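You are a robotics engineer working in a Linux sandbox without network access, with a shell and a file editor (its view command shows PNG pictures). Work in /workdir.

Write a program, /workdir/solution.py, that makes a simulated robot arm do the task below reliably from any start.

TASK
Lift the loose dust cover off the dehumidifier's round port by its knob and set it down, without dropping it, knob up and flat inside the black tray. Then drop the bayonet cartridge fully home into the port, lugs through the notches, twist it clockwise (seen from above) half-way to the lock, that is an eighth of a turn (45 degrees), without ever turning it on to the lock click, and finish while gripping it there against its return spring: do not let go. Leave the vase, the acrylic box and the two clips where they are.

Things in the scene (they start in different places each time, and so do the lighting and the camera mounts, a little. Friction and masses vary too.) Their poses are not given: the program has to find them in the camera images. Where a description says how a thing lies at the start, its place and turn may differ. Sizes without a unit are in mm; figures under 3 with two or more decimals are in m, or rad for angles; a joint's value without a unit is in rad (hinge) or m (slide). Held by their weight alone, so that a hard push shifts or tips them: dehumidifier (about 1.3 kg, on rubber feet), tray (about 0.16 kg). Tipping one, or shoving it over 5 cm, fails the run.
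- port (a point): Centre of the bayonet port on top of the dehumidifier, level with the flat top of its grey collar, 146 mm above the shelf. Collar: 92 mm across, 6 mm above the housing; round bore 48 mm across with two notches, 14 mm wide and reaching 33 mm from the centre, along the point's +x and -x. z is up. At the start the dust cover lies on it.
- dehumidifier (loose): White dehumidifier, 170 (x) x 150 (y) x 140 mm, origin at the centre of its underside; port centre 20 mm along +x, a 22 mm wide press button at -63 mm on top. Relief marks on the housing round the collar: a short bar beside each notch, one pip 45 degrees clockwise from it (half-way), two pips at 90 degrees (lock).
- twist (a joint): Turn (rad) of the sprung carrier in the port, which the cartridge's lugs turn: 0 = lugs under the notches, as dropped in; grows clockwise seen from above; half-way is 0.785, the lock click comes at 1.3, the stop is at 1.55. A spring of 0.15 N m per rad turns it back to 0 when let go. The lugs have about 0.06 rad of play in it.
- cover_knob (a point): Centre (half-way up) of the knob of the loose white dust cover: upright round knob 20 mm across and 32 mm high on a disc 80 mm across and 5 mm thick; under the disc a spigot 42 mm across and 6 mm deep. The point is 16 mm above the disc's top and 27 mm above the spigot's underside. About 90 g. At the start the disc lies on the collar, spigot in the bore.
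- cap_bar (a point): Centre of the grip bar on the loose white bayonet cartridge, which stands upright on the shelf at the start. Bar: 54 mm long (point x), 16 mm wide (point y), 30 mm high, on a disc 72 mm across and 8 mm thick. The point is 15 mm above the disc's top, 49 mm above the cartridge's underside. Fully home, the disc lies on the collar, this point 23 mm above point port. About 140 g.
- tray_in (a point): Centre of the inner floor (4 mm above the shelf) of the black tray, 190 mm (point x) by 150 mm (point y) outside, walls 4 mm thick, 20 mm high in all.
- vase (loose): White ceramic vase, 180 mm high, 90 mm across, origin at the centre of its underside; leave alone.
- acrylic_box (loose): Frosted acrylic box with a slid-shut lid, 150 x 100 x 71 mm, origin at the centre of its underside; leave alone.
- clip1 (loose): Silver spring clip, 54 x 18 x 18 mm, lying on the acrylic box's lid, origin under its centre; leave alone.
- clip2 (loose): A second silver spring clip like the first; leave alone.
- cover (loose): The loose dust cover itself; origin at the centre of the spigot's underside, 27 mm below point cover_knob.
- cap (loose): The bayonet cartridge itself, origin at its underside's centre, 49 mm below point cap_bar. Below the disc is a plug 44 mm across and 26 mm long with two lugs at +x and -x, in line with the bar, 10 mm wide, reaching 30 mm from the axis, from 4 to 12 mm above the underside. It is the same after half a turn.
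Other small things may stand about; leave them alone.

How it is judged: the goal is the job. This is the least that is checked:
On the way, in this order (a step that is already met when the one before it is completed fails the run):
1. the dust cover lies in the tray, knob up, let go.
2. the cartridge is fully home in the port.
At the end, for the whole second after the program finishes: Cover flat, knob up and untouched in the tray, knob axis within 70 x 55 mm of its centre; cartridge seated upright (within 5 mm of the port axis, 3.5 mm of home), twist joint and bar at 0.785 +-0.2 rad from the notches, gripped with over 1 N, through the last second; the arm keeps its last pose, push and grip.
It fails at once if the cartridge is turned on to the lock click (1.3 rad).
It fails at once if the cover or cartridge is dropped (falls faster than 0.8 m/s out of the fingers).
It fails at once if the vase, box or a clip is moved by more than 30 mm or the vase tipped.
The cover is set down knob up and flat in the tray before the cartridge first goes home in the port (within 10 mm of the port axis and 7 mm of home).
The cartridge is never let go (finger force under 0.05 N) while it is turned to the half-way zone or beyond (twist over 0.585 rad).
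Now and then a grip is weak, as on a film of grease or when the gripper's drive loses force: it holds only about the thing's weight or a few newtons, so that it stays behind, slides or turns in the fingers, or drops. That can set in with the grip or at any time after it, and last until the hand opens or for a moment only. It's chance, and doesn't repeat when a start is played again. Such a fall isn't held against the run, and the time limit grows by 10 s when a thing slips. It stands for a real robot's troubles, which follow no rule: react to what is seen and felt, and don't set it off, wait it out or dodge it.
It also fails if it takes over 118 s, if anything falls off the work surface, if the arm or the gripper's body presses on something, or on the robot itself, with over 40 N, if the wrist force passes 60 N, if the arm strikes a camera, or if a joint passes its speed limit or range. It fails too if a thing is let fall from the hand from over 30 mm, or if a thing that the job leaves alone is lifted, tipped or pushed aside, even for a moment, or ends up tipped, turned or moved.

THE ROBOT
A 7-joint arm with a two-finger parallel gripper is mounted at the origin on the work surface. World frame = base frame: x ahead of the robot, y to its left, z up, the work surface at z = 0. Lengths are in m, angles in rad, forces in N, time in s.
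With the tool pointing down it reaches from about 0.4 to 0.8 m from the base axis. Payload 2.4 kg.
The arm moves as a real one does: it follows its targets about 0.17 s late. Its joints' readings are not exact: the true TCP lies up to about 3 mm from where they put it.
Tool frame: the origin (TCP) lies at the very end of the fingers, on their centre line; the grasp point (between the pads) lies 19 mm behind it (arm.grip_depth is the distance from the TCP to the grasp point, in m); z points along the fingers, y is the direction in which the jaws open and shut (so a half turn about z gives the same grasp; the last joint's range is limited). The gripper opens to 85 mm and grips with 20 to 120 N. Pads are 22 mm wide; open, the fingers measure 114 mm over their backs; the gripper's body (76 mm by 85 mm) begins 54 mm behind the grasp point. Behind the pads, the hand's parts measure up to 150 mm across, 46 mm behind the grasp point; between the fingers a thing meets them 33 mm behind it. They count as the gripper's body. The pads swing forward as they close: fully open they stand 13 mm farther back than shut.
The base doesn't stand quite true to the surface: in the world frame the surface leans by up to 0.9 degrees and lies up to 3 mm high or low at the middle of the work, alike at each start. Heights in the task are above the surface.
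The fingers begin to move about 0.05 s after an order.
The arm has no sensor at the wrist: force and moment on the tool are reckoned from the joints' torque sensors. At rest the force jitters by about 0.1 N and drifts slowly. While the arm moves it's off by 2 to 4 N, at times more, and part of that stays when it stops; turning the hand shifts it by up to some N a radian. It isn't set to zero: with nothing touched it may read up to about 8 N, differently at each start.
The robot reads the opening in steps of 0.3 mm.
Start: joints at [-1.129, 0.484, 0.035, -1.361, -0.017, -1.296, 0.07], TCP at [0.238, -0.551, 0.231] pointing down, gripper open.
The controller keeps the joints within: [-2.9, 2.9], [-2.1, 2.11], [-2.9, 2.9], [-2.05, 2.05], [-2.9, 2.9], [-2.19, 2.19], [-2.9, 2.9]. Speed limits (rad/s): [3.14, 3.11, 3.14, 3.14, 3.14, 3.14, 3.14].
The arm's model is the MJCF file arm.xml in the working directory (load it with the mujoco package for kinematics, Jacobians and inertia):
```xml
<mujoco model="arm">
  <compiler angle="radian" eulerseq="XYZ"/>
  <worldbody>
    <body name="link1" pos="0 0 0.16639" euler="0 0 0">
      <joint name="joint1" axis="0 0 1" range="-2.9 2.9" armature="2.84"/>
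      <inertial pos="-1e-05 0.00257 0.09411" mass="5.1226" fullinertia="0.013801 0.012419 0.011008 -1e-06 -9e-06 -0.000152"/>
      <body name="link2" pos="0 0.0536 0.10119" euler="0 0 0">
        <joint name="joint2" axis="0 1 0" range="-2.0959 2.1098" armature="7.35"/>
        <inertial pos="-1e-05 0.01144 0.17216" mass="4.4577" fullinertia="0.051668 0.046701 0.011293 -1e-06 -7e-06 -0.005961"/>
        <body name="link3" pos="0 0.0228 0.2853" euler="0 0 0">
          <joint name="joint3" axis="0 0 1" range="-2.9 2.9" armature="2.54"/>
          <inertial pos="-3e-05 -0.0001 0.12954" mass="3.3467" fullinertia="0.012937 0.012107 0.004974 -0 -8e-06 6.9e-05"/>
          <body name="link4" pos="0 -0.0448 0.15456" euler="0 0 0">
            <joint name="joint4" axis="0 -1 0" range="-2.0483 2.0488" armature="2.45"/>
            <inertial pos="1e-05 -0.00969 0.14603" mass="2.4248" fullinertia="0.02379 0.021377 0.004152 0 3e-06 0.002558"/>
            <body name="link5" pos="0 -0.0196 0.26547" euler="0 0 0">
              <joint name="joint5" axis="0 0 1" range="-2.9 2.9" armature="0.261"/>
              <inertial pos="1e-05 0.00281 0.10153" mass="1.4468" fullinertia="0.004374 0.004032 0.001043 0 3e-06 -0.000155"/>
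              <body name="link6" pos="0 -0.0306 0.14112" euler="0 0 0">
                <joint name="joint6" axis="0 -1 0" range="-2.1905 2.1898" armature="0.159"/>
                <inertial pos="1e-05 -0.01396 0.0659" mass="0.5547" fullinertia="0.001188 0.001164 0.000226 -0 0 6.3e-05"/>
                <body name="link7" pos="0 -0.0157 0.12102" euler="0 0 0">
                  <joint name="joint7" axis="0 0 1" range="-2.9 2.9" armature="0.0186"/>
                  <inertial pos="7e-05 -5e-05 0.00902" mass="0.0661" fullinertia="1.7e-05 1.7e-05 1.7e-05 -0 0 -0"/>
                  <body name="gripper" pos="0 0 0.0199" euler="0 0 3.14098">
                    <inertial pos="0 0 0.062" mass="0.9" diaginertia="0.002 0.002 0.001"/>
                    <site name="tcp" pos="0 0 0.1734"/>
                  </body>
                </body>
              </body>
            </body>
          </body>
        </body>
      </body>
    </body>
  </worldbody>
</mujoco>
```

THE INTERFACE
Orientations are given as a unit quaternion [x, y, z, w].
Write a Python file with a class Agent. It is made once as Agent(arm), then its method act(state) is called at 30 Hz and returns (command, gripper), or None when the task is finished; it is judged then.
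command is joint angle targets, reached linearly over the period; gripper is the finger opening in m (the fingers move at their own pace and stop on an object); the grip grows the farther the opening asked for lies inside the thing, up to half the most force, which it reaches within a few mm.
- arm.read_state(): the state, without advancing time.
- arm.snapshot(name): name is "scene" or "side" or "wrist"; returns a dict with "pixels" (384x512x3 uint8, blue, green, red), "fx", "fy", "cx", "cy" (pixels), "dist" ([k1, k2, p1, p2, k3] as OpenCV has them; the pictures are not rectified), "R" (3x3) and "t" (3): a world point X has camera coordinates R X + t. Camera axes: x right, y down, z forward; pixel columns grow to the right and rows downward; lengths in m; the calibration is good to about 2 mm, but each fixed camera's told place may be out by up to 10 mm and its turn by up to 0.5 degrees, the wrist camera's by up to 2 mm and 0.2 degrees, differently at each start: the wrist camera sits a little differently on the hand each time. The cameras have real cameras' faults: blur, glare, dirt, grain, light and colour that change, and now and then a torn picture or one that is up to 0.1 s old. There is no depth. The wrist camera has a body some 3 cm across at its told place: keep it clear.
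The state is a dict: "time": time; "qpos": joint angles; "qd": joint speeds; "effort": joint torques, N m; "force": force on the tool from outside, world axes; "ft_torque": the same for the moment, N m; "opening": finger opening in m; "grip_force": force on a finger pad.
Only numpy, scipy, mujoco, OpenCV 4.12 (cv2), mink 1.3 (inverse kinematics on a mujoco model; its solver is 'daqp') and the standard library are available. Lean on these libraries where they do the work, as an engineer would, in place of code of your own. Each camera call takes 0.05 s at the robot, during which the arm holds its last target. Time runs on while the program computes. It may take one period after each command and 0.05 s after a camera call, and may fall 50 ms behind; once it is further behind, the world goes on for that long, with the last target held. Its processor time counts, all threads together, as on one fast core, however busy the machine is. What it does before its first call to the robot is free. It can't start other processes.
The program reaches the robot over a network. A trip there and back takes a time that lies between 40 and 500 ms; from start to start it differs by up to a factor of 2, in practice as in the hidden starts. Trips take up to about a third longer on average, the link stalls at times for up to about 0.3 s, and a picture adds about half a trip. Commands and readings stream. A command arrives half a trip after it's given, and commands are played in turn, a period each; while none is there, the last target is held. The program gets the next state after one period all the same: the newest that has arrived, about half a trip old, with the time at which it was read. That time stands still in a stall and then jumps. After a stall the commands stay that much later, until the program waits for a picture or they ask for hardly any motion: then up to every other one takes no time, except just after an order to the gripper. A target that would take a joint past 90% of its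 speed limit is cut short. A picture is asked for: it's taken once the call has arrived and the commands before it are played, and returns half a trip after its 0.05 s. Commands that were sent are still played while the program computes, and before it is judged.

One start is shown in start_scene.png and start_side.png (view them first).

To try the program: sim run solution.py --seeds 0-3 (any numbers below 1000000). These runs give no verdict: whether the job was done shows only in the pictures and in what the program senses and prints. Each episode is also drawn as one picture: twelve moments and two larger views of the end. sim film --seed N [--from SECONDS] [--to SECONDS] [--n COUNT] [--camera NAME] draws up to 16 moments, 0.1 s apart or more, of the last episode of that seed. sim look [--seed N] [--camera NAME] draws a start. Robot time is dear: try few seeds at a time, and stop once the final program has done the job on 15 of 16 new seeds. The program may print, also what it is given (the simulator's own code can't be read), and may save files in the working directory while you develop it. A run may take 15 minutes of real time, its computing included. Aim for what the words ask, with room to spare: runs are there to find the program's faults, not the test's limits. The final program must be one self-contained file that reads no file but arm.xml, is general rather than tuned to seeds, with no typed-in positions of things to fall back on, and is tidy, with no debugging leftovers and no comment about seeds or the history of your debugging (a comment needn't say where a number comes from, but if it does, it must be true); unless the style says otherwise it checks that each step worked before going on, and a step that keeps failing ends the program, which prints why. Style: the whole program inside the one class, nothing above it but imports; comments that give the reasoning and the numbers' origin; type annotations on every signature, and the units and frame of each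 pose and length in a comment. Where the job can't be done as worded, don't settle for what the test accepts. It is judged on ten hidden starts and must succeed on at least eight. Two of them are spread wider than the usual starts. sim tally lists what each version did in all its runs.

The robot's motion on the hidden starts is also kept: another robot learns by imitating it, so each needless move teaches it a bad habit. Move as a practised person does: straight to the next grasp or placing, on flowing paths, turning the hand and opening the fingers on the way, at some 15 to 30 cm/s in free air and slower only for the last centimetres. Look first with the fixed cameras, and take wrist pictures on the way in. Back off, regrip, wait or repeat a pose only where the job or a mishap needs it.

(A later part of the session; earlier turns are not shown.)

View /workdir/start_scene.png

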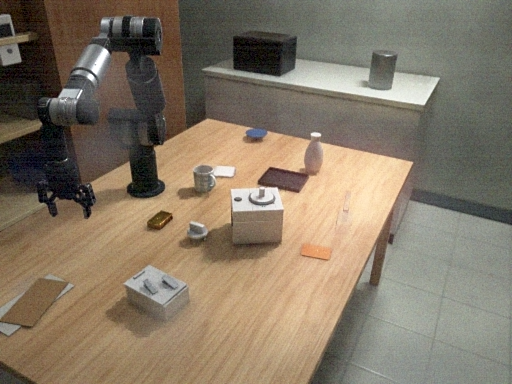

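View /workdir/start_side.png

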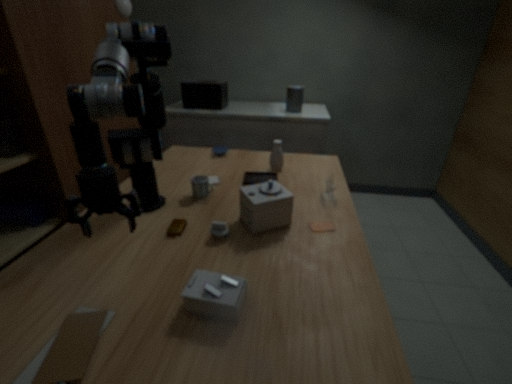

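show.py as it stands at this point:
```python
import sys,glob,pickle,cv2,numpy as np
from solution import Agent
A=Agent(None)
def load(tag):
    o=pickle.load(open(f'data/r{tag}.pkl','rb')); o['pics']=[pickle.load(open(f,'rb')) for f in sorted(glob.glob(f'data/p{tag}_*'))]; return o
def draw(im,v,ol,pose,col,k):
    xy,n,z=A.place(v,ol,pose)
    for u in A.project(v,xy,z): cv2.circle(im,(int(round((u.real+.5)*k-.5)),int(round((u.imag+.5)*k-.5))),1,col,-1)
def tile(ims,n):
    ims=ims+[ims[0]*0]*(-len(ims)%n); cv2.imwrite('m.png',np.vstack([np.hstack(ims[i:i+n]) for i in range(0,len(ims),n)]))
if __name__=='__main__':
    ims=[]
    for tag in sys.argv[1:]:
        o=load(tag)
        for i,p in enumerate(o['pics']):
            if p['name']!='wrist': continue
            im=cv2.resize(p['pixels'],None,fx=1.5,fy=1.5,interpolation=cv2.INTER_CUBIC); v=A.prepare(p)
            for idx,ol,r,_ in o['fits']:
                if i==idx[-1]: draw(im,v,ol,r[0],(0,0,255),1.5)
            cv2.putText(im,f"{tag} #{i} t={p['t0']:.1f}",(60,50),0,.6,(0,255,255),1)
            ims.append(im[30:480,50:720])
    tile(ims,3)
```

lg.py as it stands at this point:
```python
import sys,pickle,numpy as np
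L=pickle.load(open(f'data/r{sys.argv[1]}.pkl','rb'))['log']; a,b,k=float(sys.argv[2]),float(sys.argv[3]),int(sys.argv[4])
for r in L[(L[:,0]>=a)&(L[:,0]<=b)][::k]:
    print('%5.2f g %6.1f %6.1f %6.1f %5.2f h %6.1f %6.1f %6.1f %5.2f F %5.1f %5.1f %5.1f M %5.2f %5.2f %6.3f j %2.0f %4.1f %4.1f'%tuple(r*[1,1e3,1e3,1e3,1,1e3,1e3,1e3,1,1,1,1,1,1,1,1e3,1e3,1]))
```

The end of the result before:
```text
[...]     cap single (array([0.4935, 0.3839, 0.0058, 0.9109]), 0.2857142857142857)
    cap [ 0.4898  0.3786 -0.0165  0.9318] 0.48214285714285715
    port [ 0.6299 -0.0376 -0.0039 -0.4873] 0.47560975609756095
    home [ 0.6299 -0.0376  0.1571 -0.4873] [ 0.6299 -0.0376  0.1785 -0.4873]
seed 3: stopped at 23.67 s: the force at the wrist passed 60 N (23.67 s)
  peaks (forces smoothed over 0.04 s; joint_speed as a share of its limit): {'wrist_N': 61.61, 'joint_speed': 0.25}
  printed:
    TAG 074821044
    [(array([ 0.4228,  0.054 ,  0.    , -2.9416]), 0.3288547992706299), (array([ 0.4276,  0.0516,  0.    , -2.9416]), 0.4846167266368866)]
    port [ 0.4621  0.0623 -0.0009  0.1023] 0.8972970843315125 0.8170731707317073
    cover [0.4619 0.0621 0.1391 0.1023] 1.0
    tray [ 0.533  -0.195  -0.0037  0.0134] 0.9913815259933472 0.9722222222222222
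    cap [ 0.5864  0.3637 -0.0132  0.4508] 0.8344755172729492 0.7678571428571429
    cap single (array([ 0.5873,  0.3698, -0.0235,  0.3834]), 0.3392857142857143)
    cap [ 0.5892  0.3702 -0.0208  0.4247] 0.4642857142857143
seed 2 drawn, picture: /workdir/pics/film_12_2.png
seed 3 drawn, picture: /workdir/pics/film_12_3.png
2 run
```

```bash
cd /workdir; python show.py 074821110 074821044; python lg.py 074821110 5 30 4
```

View /workdir/m.png

View /workdir/pics/film_12_2.png

```text
 5.02 g  629.3  -38.7  194.4  0.00 h  580.2  -30.1  289.2  0.00 F   0.3   1.2  -2.1 M  0.08 -0.03  0.002 j 50 49.9  0.0
 5.10 g  630.5  -38.9  177.4 -0.00 h  581.6  -30.3  285.8  0.00 F   0.0   0.4  -1.8 M  0.12  0.01  0.010 j 50 49.9  0.0
 5.31 g  630.5  -38.9  167.5 -0.00 h  595.5  -32.9  266.1  0.00 F  -1.3   0.9  -1.2 M  0.11 -0.03 -0.078 j 50 49.9  0.0
 5.43 g  630.5  -38.9  158.4 -0.00 h  610.3  -35.6  239.6 -0.00 F  -1.4   1.1  -0.9 M  0.04 -0.08 -0.122 j 50 49.9  0.0
 5.58 g  630.5  -38.9  155.2 -0.00 h  625.1  -38.0  206.6 -0.00 F  -1.4   0.9  -1.9 M  0.09 -0.10 -0.128 j 50 49.9  0.0
 5.72 g  630.5  -38.9  155.2 -0.00 h  630.3  -38.6  185.3  0.00 F   0.2  -0.4  -1.5 M  0.09 -0.03 -0.008 j 50 49.9  0.0
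 5.84 g  630.5  -38.9  155.2 -0.00 h  630.5  -38.6  173.4  0.00 F  -0.5  -0.2  -0.8 M  0.06 -0.03 -0.034 j 10 49.9  0.0
 5.96 g  630.5  -38.9  155.2 -0.00 h  631.0  -38.6  165.6  0.00 F  -0.7   0.7  -0.8 M  0.04 -0.04 -0.052 j 10 49.9  0.0
 6.08 g  630.5  -38.9  155.2 -0.00 h  630.6  -38.6  158.8  0.00 F  -0.4   0.9  -1.5 M  0.06 -0.03 -0.041 j 10 49.9  0.0
 6.25 g  630.5  -38.9  155.2 -0.00 h  630.7  -38.8  155.8  0.00 F   0.2   0.7  -1.6 M  0.07 -0.00  0.005 j 10 40.3  0.0
 6.38 g  630.5  -38.9  155.2 -0.00 h  630.7  -39.0  155.7 -0.00 F  -0.1   3.6  -1.5 M  0.40  0.02  0.019 j 10 20.5  0.3
 6.52 g  630.5  -38.9  155.2 -0.00 h  630.8  -39.1  155.9 -0.00 F  -0.4   1.2   6.4 M  0.20  0.05  0.009 j 10 18.2 58.4
 7.08 g  630.5  -38.9  155.7 -0.00 h  630.8  -39.1  155.9 -0.00 F  -0.4   1.3   6.5 M  0.21  0.06  0.010 j 10 18.2 58.4
 7.28 g  630.5  -38.9  163.7 -0.00 h  630.8  -39.1  155.9 -0.00 F  -0.2   1.2   6.7 M  0.21  0.06  0.008 j 10 18.2 58.4
 7.40 g  629.9  -40.8  181.1 -0.00 h  630.8  -39.1  155.9 -0.00 F  -0.4   1.2   6.5 M  0.20  0.05  0.009 j 10 18.2 58.4
 7.54 g  625.3  -53.7  193.8 -0.00 h  630.8  -39.1  155.9 -0.00 F  -0.3   1.2   6.4 M  0.20  0.06  0.007 j 10 18.2 58.4
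 7.66 g  618.0  -74.0  195.2 -0.00 h  630.7  -39.1  156.0 -0.00 F   1.0   0.7  -2.4 M  0.16 -0.09  0.012 j 10 18.2 58.5
 7.80 g  607.7 -103.1  195.2 -0.00 h  628.8  -39.2  162.5 -0.00 F  -0.2   1.1  -6.8 M  0.35 -0.03 -0.013 j 10 18.2 58.5
 7.92 g  595.2 -138.0  195.2 -0.00 h  629.4  -41.5  177.9  0.00 F   0.5   0.8  -5.8 M  0.43 -0.04  0.031 j 10 18.2 58.5
 8.06 g  582.7 -173.2  195.2 -0.00 h  626.5  -53.6  192.6  0.00 F   0.7   2.7  -3.6 M  0.20  0.01  0.036 j 10 18.2 58.6
 8.20 g  570.1 -208.4  195.2 -0.00 h  618.3  -75.3  195.7  0.00 F   0.8   2.5  -4.3 M  0.24 -0.02  0.025 j 10 18.2 58.6
 8.34 g  557.6 -243.5  194.6 -0.00 h  606.4 -106.5  195.2  0.00 F   0.3   1.8  -4.5 M  0.24 -0.02  0.005 j 10 18.2 58.6
 8.47 g  545.7 -277.0  185.1 -0.00 h  594.9 -138.8  195.4 -0.00 F   1.7   1.1  -4.5 M  0.23  0.03  0.097 j 10 18.2 58.6
 8.54 g  537.4 -300.1  160.1 -0.00 h  587.9 -158.5  195.5 -0.00 F   0.2   1.1  -4.9 M  0.26 -0.03 -0.010 j 10 18.2 58.6
 8.72 g  534.4 -308.7  124.4 -0.00 h  571.3 -204.8  195.6 -0.00 F   0.1   1.0  -5.1 M  0.26 -0.03 -0.011 j 10 18.2 58.6
 8.84 g  534.2 -309.2   88.9 -0.00 h  558.8 -237.5  195.1 -0.00 F   0.8   1.6  -2.8 M  0.11  0.04  0.074 j 10 18.2 58.6
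 9.00 g  534.2 -309.2   62.7 -0.00 h  546.0 -277.0  185.4 -0.00 F   0.2   1.0  -2.4 M  0.07  0.01  0.029 j 10 18.2 58.6
 9.13 g  534.2 -309.2   47.0 -0.00 h  538.2 -300.2  161.3 -0.01 F  -0.7  -0.9  -2.7 M  0.08 -0.01 -0.035 j 10 18.2 58.6
 9.28 g  534.2 -309.2   37.5 -0.00 h  533.9 -310.1  122.2 -0.01 F   0.3  -0.9  -3.2 M  0.14  0.01  0.022 j 10 18.2 58.6
 9.41 g  534.2 -309.2   28.7 -0.00 h  532.8 -311.2   90.3 -0.01 F  -0.8   0.1  -3.1 M  0.11 -0.04 -0.049 j 10 18.2 58.6
 9.54 g  534.2 -309.2   26.5 -0.00 h  532.4 -311.1   64.7 -0.00 F  -1.3  -1.0  -3.3 M  0.14 -0.06 -0.091 j 10 18.2 58.6
 9.62 g  534.2 -309.2   26.5 -0.00 h  532.5 -311.2   54.8 -0.00 F  -1.1   0.3  -2.5 M  0.05 -0.05 -0.080 j 10 18.2 58.6
 9.81 g  534.2 -309.2   26.5 -0.00 h  533.4 -311.1   38.4 -0.00 F  -1.0   0.5  -2.5 M  0.07 -0.05 -0.082 j 10 18.2 58.6
 9.94 g  534.2 -309.2   26.5 -0.00 h  533.5 -310.2   30.0 -0.00 F  -0.7  -0.2  -4.1 M  0.21 -0.05 -0.055 j 10 18.2 58.6
10.03 g  534.2 -309.2   26.2 -0.00 h  533.6 -309.8   27.7 -0.00 F  -0.6  -0.0  -3.4 M  0.18 -0.04 -0.040 j 10 18.2 58.6
10.20 g  534.2 -309.2   25.1 -0.00 h  534.3 -309.5   27.1 -0.00 F  -0.6  -0.4  -3.7 M  0.23 -0.05 -0.044 j 10 18.2 58.6
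10.33 g  534.2 -309.2   23.7 -0.00 h  534.5 -309.4   27.1  0.00 F  -0.6  -0.4  -3.8 M  0.24 -0.05 -0.040 j 10 18.2 58.6
10.47 g  534.2 -309.2   22.4 -0.00 h  534.2 -309.2   26.6  0.00 F  -0.6  -0.6  -4.2 M  0.26 -0.05 -0.040 j 10 18.2 58.6
10.61 g  534.2 -309.2   21.1 -0.00 h  534.2 -309.2   25.9  0.00 F  -0.5  -0.7  -3.9 M  0.25 -0.05 -0.040 j 10 18.2 58.6
10.72 g  534.2 -309.2   19.7 -0.00 h  534.2 -309.1   24.8  0.00 F   0.0  -0.1  -3.8 M  0.22 -0.02 -0.003 j 10 18.2 58.6
10.82 g  534.2 -309.2   18.4 -0.00 h  534.2 -309.1   23.8  0.00 F   0.0  -0.6  -3.7 M  0.23 -0.02  0.002 j 10 18.2 58.6
10.98 g  534.2 -309.2   17.1 -0.00 h  534.2 -309.1   22.2  0.00 F   0.1  -0.8  -3.7 M  0.25 -0.02  0.016 j 10 18.2 58.6
11.14 g  534.2 -309.2   15.7 -0.00 h  534.2 -309.2   20.6  0.00 F   0.2  -0.7  -3.6 M  0.22 -0.01  0.011 j 10 18.2 58.6
11.21 g  534.2 -309.2   20.4 -0.00 h  534.2 -309.1   20.3  0.00 F  -1.2   1.1   6.9 M  0.51  0.22  0.015 j 10 18.2 59.7
11.41 g  534.2 -309.2   20.4 -0.00 h  534.2 -309.2   20.2  0.00 F  -4.3   3.7  19.0 M  1.00  0.76  0.022 j 10 18.2 60.8
11.54 g  534.2 -309.2   20.4 -0.00 h  534.2 -309.2   20.2  0.00 F  -6.6   4.8  27.1 M  1.26  1.15 -0.007 j 10 18.2 61.8
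11.61 g  534.2 -309.2   20.4 -0.00 h  534.2 -309.2   20.1  0.00 F  -7.8   5.9  31.9 M  1.41  1.35 -0.006 j 10 18.2 62.3
11.82 g  534.2 -309.2   20.4 -0.00 h  534.3 -309.2   20.3  0.00 F  -2.8   1.1  10.8 M  0.55  0.51  0.027 j 42 18.2 60.3
11.94 g  534.2 -309.2   20.4 -0.00 h  534.3 -309.2   20.3  0.00 F  -2.3   0.7   9.9 M  0.48  0.43  0.027 j 42 18.2 60.2
12.07 g  534.2 -309.2   20.4 -0.00 h  534.3 -309.2   20.3  0.00 F  -1.9   0.5   9.6 M  0.44  0.37  0.034 j 42 18.2 60.2
12.21 g  534.2 -309.2   20.4 -0.00 h  534.3 -309.2   20.1  0.00 F   0.5  -0.6  -2.7 M  0.22 -0.01  0.034 j 42 33.9  0.0
12.82 g  534.2 -309.2   22.4 -0.00 h  534.3 -309.0   20.1  0.00 F   0.3  -0.6  -2.9 M  0.23 -0.00  0.033 j 42 41.9  0.0
12.93 g  534.2 -309.2   32.6 -0.00 h  534.3 -309.0   20.1  0.00 F   0.3  -0.7  -2.9 M  0.24 -0.00  0.037 j 42 41.9  0.0
13.11 g  534.2 -309.2   53.9 -0.00 h  534.2 -309.0   20.0  0.00 F   0.5  -0.8  -2.7 M  0.25 -0.00  0.040 j 42 41.9  0.0
13.22 g  534.2 -309.2   85.8 -0.00 h  533.8 -308.8   20.6  0.00 F   0.3  -0.7  -3.4 M  0.28 -0.02  0.024 j 42 41.9  0.0
13.38 g  534.2 -309.2  123.0 -0.00 h  532.7 -308.2   27.0  0.00 F   0.3  -0.8  -5.3 M  0.39 -0.02  0.031 j 42 41.9  0.0
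13.49 g  534.1 -308.4  160.3  0.00 h  533.3 -308.5   41.6  0.00 F  -0.6   0.3  -5.0 M  0.32 -0.06 -0.054 j 42 41.9  0.0
13.56 g  533.4 -297.0  191.6  0.02 h  533.7 -308.6   53.7  0.00 F  -0.6   0.5  -5.3 M  0.35 -0.07 -0.054 j 42 41.9  0.0
13.78 g  531.7 -270.4  207.6  0.05 h  534.4 -309.0  106.5  0.00 F   0.8   0.4  -5.5 M  0.41 -0.02  0.039 j 42 41.9  0.0
13.86 g  529.5 -234.6  210.0  0.10 h  534.4 -309.0  128.7  0.00 F   0.6  -0.6  -4.9 M  0.37 -0.02  0.045 j 42 41.9  0.0
14.00 g  527.2 -198.3  210.0  0.15 h  534.1 -307.6  166.1  0.00 F  -0.9  -0.6  -5.1 M  0.38 -0.08 -0.069 j 42 41.9  0.0
14.17 g  524.9 -162.1  210.0  0.20 h  533.4 -290.5  197.7  0.02 F   1.9  -1.9  -3.1 M  0.30  0.03  0.120 j 42 41.9  0.0
14.28 g  522.6 -125.9  210.0  0.24 h  532.6 -267.4  208.5  0.06 F  -0.1  -2.0  -4.2 M  0.39 -0.05 -0.024 j 42 41.9  0.0
14.40 g  520.3  -89.6  210.0  0.29 h  529.8 -233.9  211.7  0.10 F   0.1  -1.2  -2.3 M  0.21  0.00 -0.000 j 42 41.9  0.0
14.58 g  518.0  -53.4  210.0  0.34 h  526.7 -183.8  212.1  0.17 F  -0.3   0.5  -2.6 M  0.18  0.01 -0.010 j 42 41.9  0.0
14.71 g  515.7  -17.1  210.0  0.39 h  524.6 -149.8  212.2  0.21 F   0.1  -1.4  -4.6 M  0.42  0.04 -0.011 j 42 41.9  0.0
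14.84 g  513.4   19.1  210.0  0.44 h  522.4 -113.4  212.2  0.26 F  -0.7  -1.6  -3.6 M  0.33  0.02 -0.068 j 42 41.9  0.0
14.97 g  511.2   55.3  210.0  0.48 h  520.3  -79.4  212.1  0.30 F  -0.0  -0.0  -2.6 M  0.20  0.05  0.026 j 42 41.9  0.0
15.10 g  508.9   91.6  210.0  0.53 h  518.1  -44.0  212.1  0.35 F  -1.8   0.1  -3.3 M  0.26  0.01 -0.109 j 42 41.9  0.0
15.24 g  506.6  127.8  210.0  0.58 h  515.8   -6.8  212.1  0.40 F   0.2  -0.9  -3.1 M  0.27  0.09  0.011 j 42 41.9  0.0
15.37 g  504.3  164.1  210.0  0.63 h  513.7   27.1  212.1  0.45 F   0.3  -0.2  -3.0 M  0.24  0.10  0.022 j 42 41.9  0.0
15.51 g  502.0  200.3  210.0  0.68 h  510.5   65.5  212.0  0.50 F  -1.3   0.5  -2.3 M  0.14  0.04 -0.048 j 42 41.9  0.0
15.63 g  499.7  236.5  210.0  0.73 h  508.6   99.4  212.3  0.54 F  -0.9  -0.8  -3.5 M  0.28  0.08 -0.083 j 42 41.9  0.0
15.78 g  497.4  272.8  210.0  0.77 h  506.3  135.5  212.3  0.59 F  -0.7  -0.8  -3.6 M  0.26  0.10 -0.086 j 42 41.9  0.0
15.89 g  495.1  309.0  210.0  0.82 h  504.4  165.5  212.4  0.63 F  -0.4   0.1  -2.4 M  0.15  0.08 -0.024 j 42 41.9  0.0
16.02 g  492.9  343.7  209.4  0.87 h  502.3  201.4  212.4  0.68 F  -1.1  -0.8  -2.2 M  0.17  0.05 -0.107 j 42 41.9  0.0
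16.14 g  491.4  367.5  198.5  0.90 h  500.3  233.1  212.4  0.72 F  -1.0  -0.8  -3.4 M  0.26  0.11 -0.090 j 42 41.9  0.0
16.31 g  490.9  375.9  177.4  0.91 h  497.4  278.4  212.5  0.78 F  -0.5  -0.2  -3.0 M  0.20  0.14 -0.049 j 42 41.9  0.0
16.43 g  490.9  376.4  163.6  0.91 h  495.4  312.1  212.5  0.83 F  -0.6   0.5  -3.6 M  0.20  0.16 -0.007 j 42 41.9  0.0
16.58 g  490.9  376.4  160.0  0.91 h  493.3  349.2  209.2  0.87 F  -1.3   1.0  -1.9 M  0.20  0.05 -0.078 j 42 41.9  0.0
16.68 g  490.9  376.4  160.0  0.91 h  491.5  364.8  199.9  0.90 F  -0.7   0.2  -2.1 M  0.23  0.14 -0.049 j 42 41.9  0.0
16.76 g  490.9  376.4  160.0  0.91 h  490.9  372.9  187.3  0.91 F  -1.7  -0.7  -2.5 M  0.26  0.09 -0.152 j 42 41.9  0.0
17.50 g  490.8  376.5  156.8  0.91 h  491.0  376.4  160.3  0.91 F  -1.1  -0.3  -3.0 M  0.17  0.12 -0.075 j 42 41.9  0.0
17.58 g  490.6  376.9  143.5  0.92 h  491.0  376.4  160.2  0.91 F  -1.2  -0.3  -2.9 M  0.17  0.12 -0.078 j 42 41.9  0.0
17.68 g  490.3  377.6  119.5  0.92 h  490.9  376.4  160.1  0.91 F  -1.2  -0.2  -3.1 M  0.17  0.13 -0.076 j 42 41.9  0.0
17.85 g  489.9  378.4   87.0  0.93 h  491.1  376.5  159.4  0.91 F  -1.1  -0.4  -2.5 M  0.16  0.11 -0.076 j 42 41.9  0.0
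18.03 g  489.8  378.6   60.7  0.93 h  491.1  377.2  148.4  0.92 F  -0.5  -0.4  -1.1 M  0.12  0.09 -0.037 j 42 41.9  0.0
18.18 g  489.8  378.6   45.1  0.93 h  490.6  377.5  129.6  0.92 F  -0.2   0.9  -0.4 M  0.01  0.05  0.051 j 42 41.9  0.0
18.27 g  489.8  378.6   35.5  0.93 h  490.6  378.2  110.2  0.92 F  -0.2   1.4  -0.2 M -0.01  0.02  0.056 j 42 41.9  0.0
18.35 g  489.8  378.6   26.8  0.93 h  490.1  378.3   92.9  0.93 F  -0.8   1.3  -1.4 M  0.01  0.03  0.030 j 42 41.9  0.0
18.56 g  489.8  378.6   24.5  0.93 h  490.7  378.1   56.3  0.93 F  -4.0   0.2  -0.8 M  0.00  0.24 -0.031 j 42 41.9  0.0
18.64 g  489.8  378.6   24.5  0.93 h  490.2  378.2   46.7  0.93 F  -0.8   1.0  -1.3 M  0.08  0.03 -0.021 j 42 41.9  0.0
18.82 g  489.8  378.6   24.5  0.93 h  489.9  377.9   32.9  0.93 F  -0.9   1.2  -1.8 M  0.05  0.05  0.009 j  6 41.9  0.0
18.93 g  489.8  378.6   24.5  0.93 h  490.1  378.1   30.3  0.93 F -10.4  -4.3  40.1 M -1.30  1.73 -0.095 j  6 41.9 20.7
18.97 g  489.8  378.6   24.5  0.93 h  490.1  378.1   30.2  0.93 F -10.4  -4.6  41.0 M -1.38  1.71 -0.113 j  6 41.9 21.3
19.23 g  489.8  378.6   24.5  0.93 h  493.3  378.5   31.4  0.93 F -13.4  -5.0  58.6 M -0.58  2.41  0.127 j  6 32.6 33.0
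19.32 g  489.8  378.6   24.5  0.93 h  495.5  379.2   32.4  0.93 F   0.9  -2.7  46.3 M -0.38  0.01  0.065 j  6 17.9 30.1
19.50 g  489.8  378.6   24.5  0.93 h  495.8  379.8   32.6  0.93 F  -3.4  -4.1  50.0 M -0.39  0.90 -0.007 j  6 15.4 81.8
20.09 g  489.8  378.6   26.8  0.93 h  495.8  379.8   32.6  0.93 F  -3.4  -4.2  50.1 M -0.44  0.85 -0.017 j  6 15.4 81.8
20.25 g  489.8  378.6   36.8  0.93 h  495.8  379.8   32.6  0.93 F  -3.3  -4.2  50.1 M -0.43  0.85 -0.021 j  6 15.4 81.8
20.39 g  489.8  378.6   58.1  0.93 h  495.8  379.8   32.6  0.93 F  -3.5  -4.1  50.0 M -0.44  0.85 -0.023 j  6 15.4 81.8
20.50 g  489.8  378.6   90.0  0.93 h  495.8  379.8   32.6  0.93 F  -2.2  -3.7  42.2 M -0.38  0.59 -0.014 j  6 15.4 80.3
20.66 g  489.8  378.6  127.2  0.93 h  494.1  379.5   32.9  0.93 F   1.3   2.0  -2.4 M  0.35 -0.03  0.036 j  6 15.0 68.7
20.78 g  489.8  378.6  164.5  0.93 h  488.3  376.5   39.5  0.93 F  -0.7   0.8  -8.4 M  0.22  0.30  0.042 j  6 15.0 68.5
20.93 g  490.3  377.1  198.8  0.93 h  488.4  377.0   65.8  0.93 F  -1.6   1.7  -6.6 M  0.18  0.16  0.000 j  6 15.0 68.5
21.06 g  494.4  365.0  219.4  0.89 h  488.9  377.6   99.9  0.93 F  -0.8   2.5  -7.4 M  0.21  0.27  0.080 j  6 15.0 68.5
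21.17 g  502.8  340.3  225.0  0.80 h  489.2  377.9  129.9  0.93 F  -2.1   0.4  -6.3 M  0.24  0.17 -0.084 j  6 15.0 68.5
21.27 g  513.0  309.9  225.0  0.70 h  489.3  378.2  160.1  0.93 F  -1.3   1.5  -6.5 M  0.22  0.22 -0.000 j  6 15.0 68.5
21.46 g  523.3  279.3  225.0  0.59 h  490.8  374.8  203.5  0.91 F  -1.3   1.6  -5.2 M  0.26  0.21 -0.005 j  6 15.0 68.5
21.56 g  533.6  248.7  225.0  0.49 h  494.0  364.8  216.6  0.88 F  -2.1   2.2  -5.4 M  0.22  0.24  0.019 j  6 15.0 68.6
21.72 g  544.0  218.0  225.0  0.39 h  505.3  333.9  224.1  0.78 F  -2.0   2.0  -4.2 M  0.13  0.06 -0.016 j  6 15.0 68.5
21.84 g  554.3  187.4  225.0  0.28 h  514.4  304.9  224.5  0.68 F  -0.9   1.0  -5.9 M  0.23  0.12 -0.022 j  6 15.0 69.7
21.96 g  564.6  156.8  225.0  0.18 h  523.5  278.1  224.6  0.59 F  -0.4   0.6  -4.9 M  0.19  0.09  0.002 j  6 15.0 69.7
22.11 g  574.9  126.2  225.0  0.07 h  535.1  243.6  224.7  0.47 F  -0.6   2.2  -4.5 M  0.12  0.05  0.022 j  6 15.0 69.8
22.24 g  585.3   95.6  225.0 -0.03 h  545.5  212.9  224.7  0.37 F  -0.2   1.9  -4.9 M  0.14  0.04  0.018 j  6 15.0 69.8
22.31 g  595.6   65.0  225.0 -0.13 h  550.6  197.6  224.7  0.32 F  -1.0   2.0  -5.5 M  0.20  0.01 -0.044 j  6 15.0 69.8
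22.48 g  605.9   34.4  225.0 -0.24 h  563.6  157.2  224.7  0.18 F  -1.6   0.6  -5.3 M  0.23 -0.05 -0.117 j  6 15.0 69.8
22.59 g  616.1    4.1  225.0 -0.34 h  572.1  132.3  225.1  0.10 F  -1.3   0.1  -5.9 M  0.31 -0.07 -0.113 j  6 15.0 69.8
22.77 g  624.6  -21.0  224.9 -0.43 h  585.6   92.1  225.1 -0.04 F  -1.5   1.0  -4.4 M  0.16 -0.09 -0.110 j  6 15.0 69.8
22.93 g  629.7  -36.0  218.5 -0.48 h  597.9   55.7  225.2 -0.17 F  -0.4   1.6  -4.3 M  0.11 -0.07 -0.062 j  6 15.0 69.8
23.03 g  630.6  -38.8  207.0 -0.49 h  606.2   30.7  225.2 -0.25 F  -0.5   1.5  -4.2 M  0.10 -0.09 -0.072 j  6 15.0 69.8
23.13 g  630.6  -38.8  204.2 -0.49 h  613.4    9.1  225.1 -0.32 F  -0.8  -0.3  -3.9 M  0.06 -0.14 -0.082 j  6 15.0 69.8
23.26 g  630.6  -38.8  204.2 -0.49 h  620.2  -11.9  225.0 -0.39 F  -1.2   1.6  -4.5 M  0.07 -0.14 -0.144 j  6 15.0 69.8
23.44 g  630.6  -38.8  204.1 -0.49 h  628.4  -34.1  218.2 -0.47 F  -1.5  -0.7  -3.9 M  0.05 -0.09 -0.075 j  6 15.0 69.7
23.97 g  630.4  -38.4  198.9 -0.49 h  630.7  -38.1  204.6 -0.49 F  -0.8  -0.1  -3.2 M  0.08 -0.10 -0.049 j  6 15.0 69.7
24.13 g  630.0  -37.8  190.0 -0.49 h  630.7  -38.5  204.5 -0.49 F  -0.7   0.1  -3.0 M  0.07 -0.08 -0.041 j  6 15.0 69.8
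24.30 g  629.9  -37.6  187.1 -0.49 h  630.7  -38.7  204.3 -0.49 F  -0.6   0.1  -2.9 M  0.07 -0.08 -0.035 j  6 15.0 69.8
24.45 g  629.9  -37.6  187.1 -0.49 h  630.9  -38.8  201.4 -0.49 F  -0.1  -0.2  -2.5 M  0.09 -0.07 -0.004 j  6 15.0 69.8
24.54 g  629.9  -37.6  187.1 -0.49 h  630.4  -38.8  196.4 -0.49 F   0.0  -0.4  -2.5 M  0.08 -0.04  0.019 j  6 15.0 69.8
24.71 g  629.9  -37.6  187.1 -0.49 h  629.5  -38.7  188.3 -0.49 F   0.1  -1.4  -3.1 M  0.09 -0.03  0.076 j  6 15.0 69.7
24.80 g  629.9  -37.6  186.8 -0.49 h  629.7  -38.4  187.2 -0.49 F  -0.1  -1.2  -3.0 M  0.12 -0.06  0.046 j  6 15.0 69.7
24.95 g  629.9  -37.6  186.0 -0.49 h  630.0  -37.9  187.2 -0.49 F   0.1  -1.5  -2.8 M  0.13 -0.06  0.066 j  6 15.0 69.7
25.06 g  629.9  -37.6  184.7 -0.49 h  630.0  -37.7  187.1 -0.49 F  -0.0  -1.7  -3.1 M  0.15 -0.07  0.071 j  6 15.0 69.7
25.21 g  629.9  -37.6  183.3 -0.49 h  630.0  -37.6  187.0 -0.49 F  -0.0  -1.7  -3.1 M  0.16 -0.07  0.074 j  6 15.0 69.7
25.37 g  629.9  -37.6  182.0 -0.49 h  629.9  -37.6  186.7 -0.49 F   0.0  -1.6  -3.3 M  0.16 -0.07  0.071 j  6 15.0 69.7
25.50 g  629.9  -37.6  180.7 -0.49 h  630.0  -37.5  186.5 -0.49 F  -0.3  -1.6  -3.0 M  0.15 -0.08  0.055 j  6 15.0 69.7
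25.65 g  629.9  -37.6  179.3 -0.49 h  630.0  -37.6  185.0 -0.49 F  -0.1  -1.5  -3.0 M  0.14 -0.06  0.066 j  6 15.0 69.7
25.76 g  629.9  -37.6  178.0 -0.49 h  629.9  -37.6  183.9 -0.49 F   0.1  -1.4  -3.1 M  0.14 -0.07  0.062 j  6 15.0 69.7
25.91 g  629.9  -37.6  176.7 -0.49 h  629.9  -37.6  182.3 -0.49 F   0.4  -1.4  -3.1 M  0.13 -0.05  0.090 j  6 15.0 69.7
26.02 g  629.9  -37.6  175.3 -0.49 h  629.9  -37.5  181.1 -0.49 F   0.8  -1.1  -2.8 M  0.10 -0.02  0.096 j  6 15.0 69.7
26.18 g  629.9  -37.6  174.0 -0.49 h  629.9  -37.6  179.7 -0.49 F   0.6  -1.6  -2.7 M  0.12 -0.02  0.108 j  6 15.0 69.7
26.27 g  629.9  -37.6  172.7 -0.49 h  629.9  -37.6  178.7 -0.49 F   0.4  -1.5  -2.3 M  0.13 -0.03  0.099 j  6 15.0 69.9
26.37 g  629.9  -37.6  178.5 -0.49 h  630.0  -37.6  178.5 -0.49 F  -1.0  -1.3   3.6 M  0.17  0.36  0.075 j  6 15.0 71.1
26.57 g  629.9  -37.6  178.5 -0.49 h  630.2  -37.6  178.3 -0.49 F  -3.4  -1.3  15.9 M  0.28  1.12  0.101 j  6 15.0 73.7
26.72 g  629.9  -37.6  178.5 -0.49 h  630.3  -37.6  178.2 -0.49 F  -5.3  -1.6  23.1 M  0.35  1.60  0.102 j  6 15.0 75.2
26.81 g  629.9  -37.6  178.5 -0.49 h  630.3  -37.7  178.1 -0.49 F  -6.3  -1.5  26.8 M  0.38  1.85  0.112 j  6 15.0 76.0
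```

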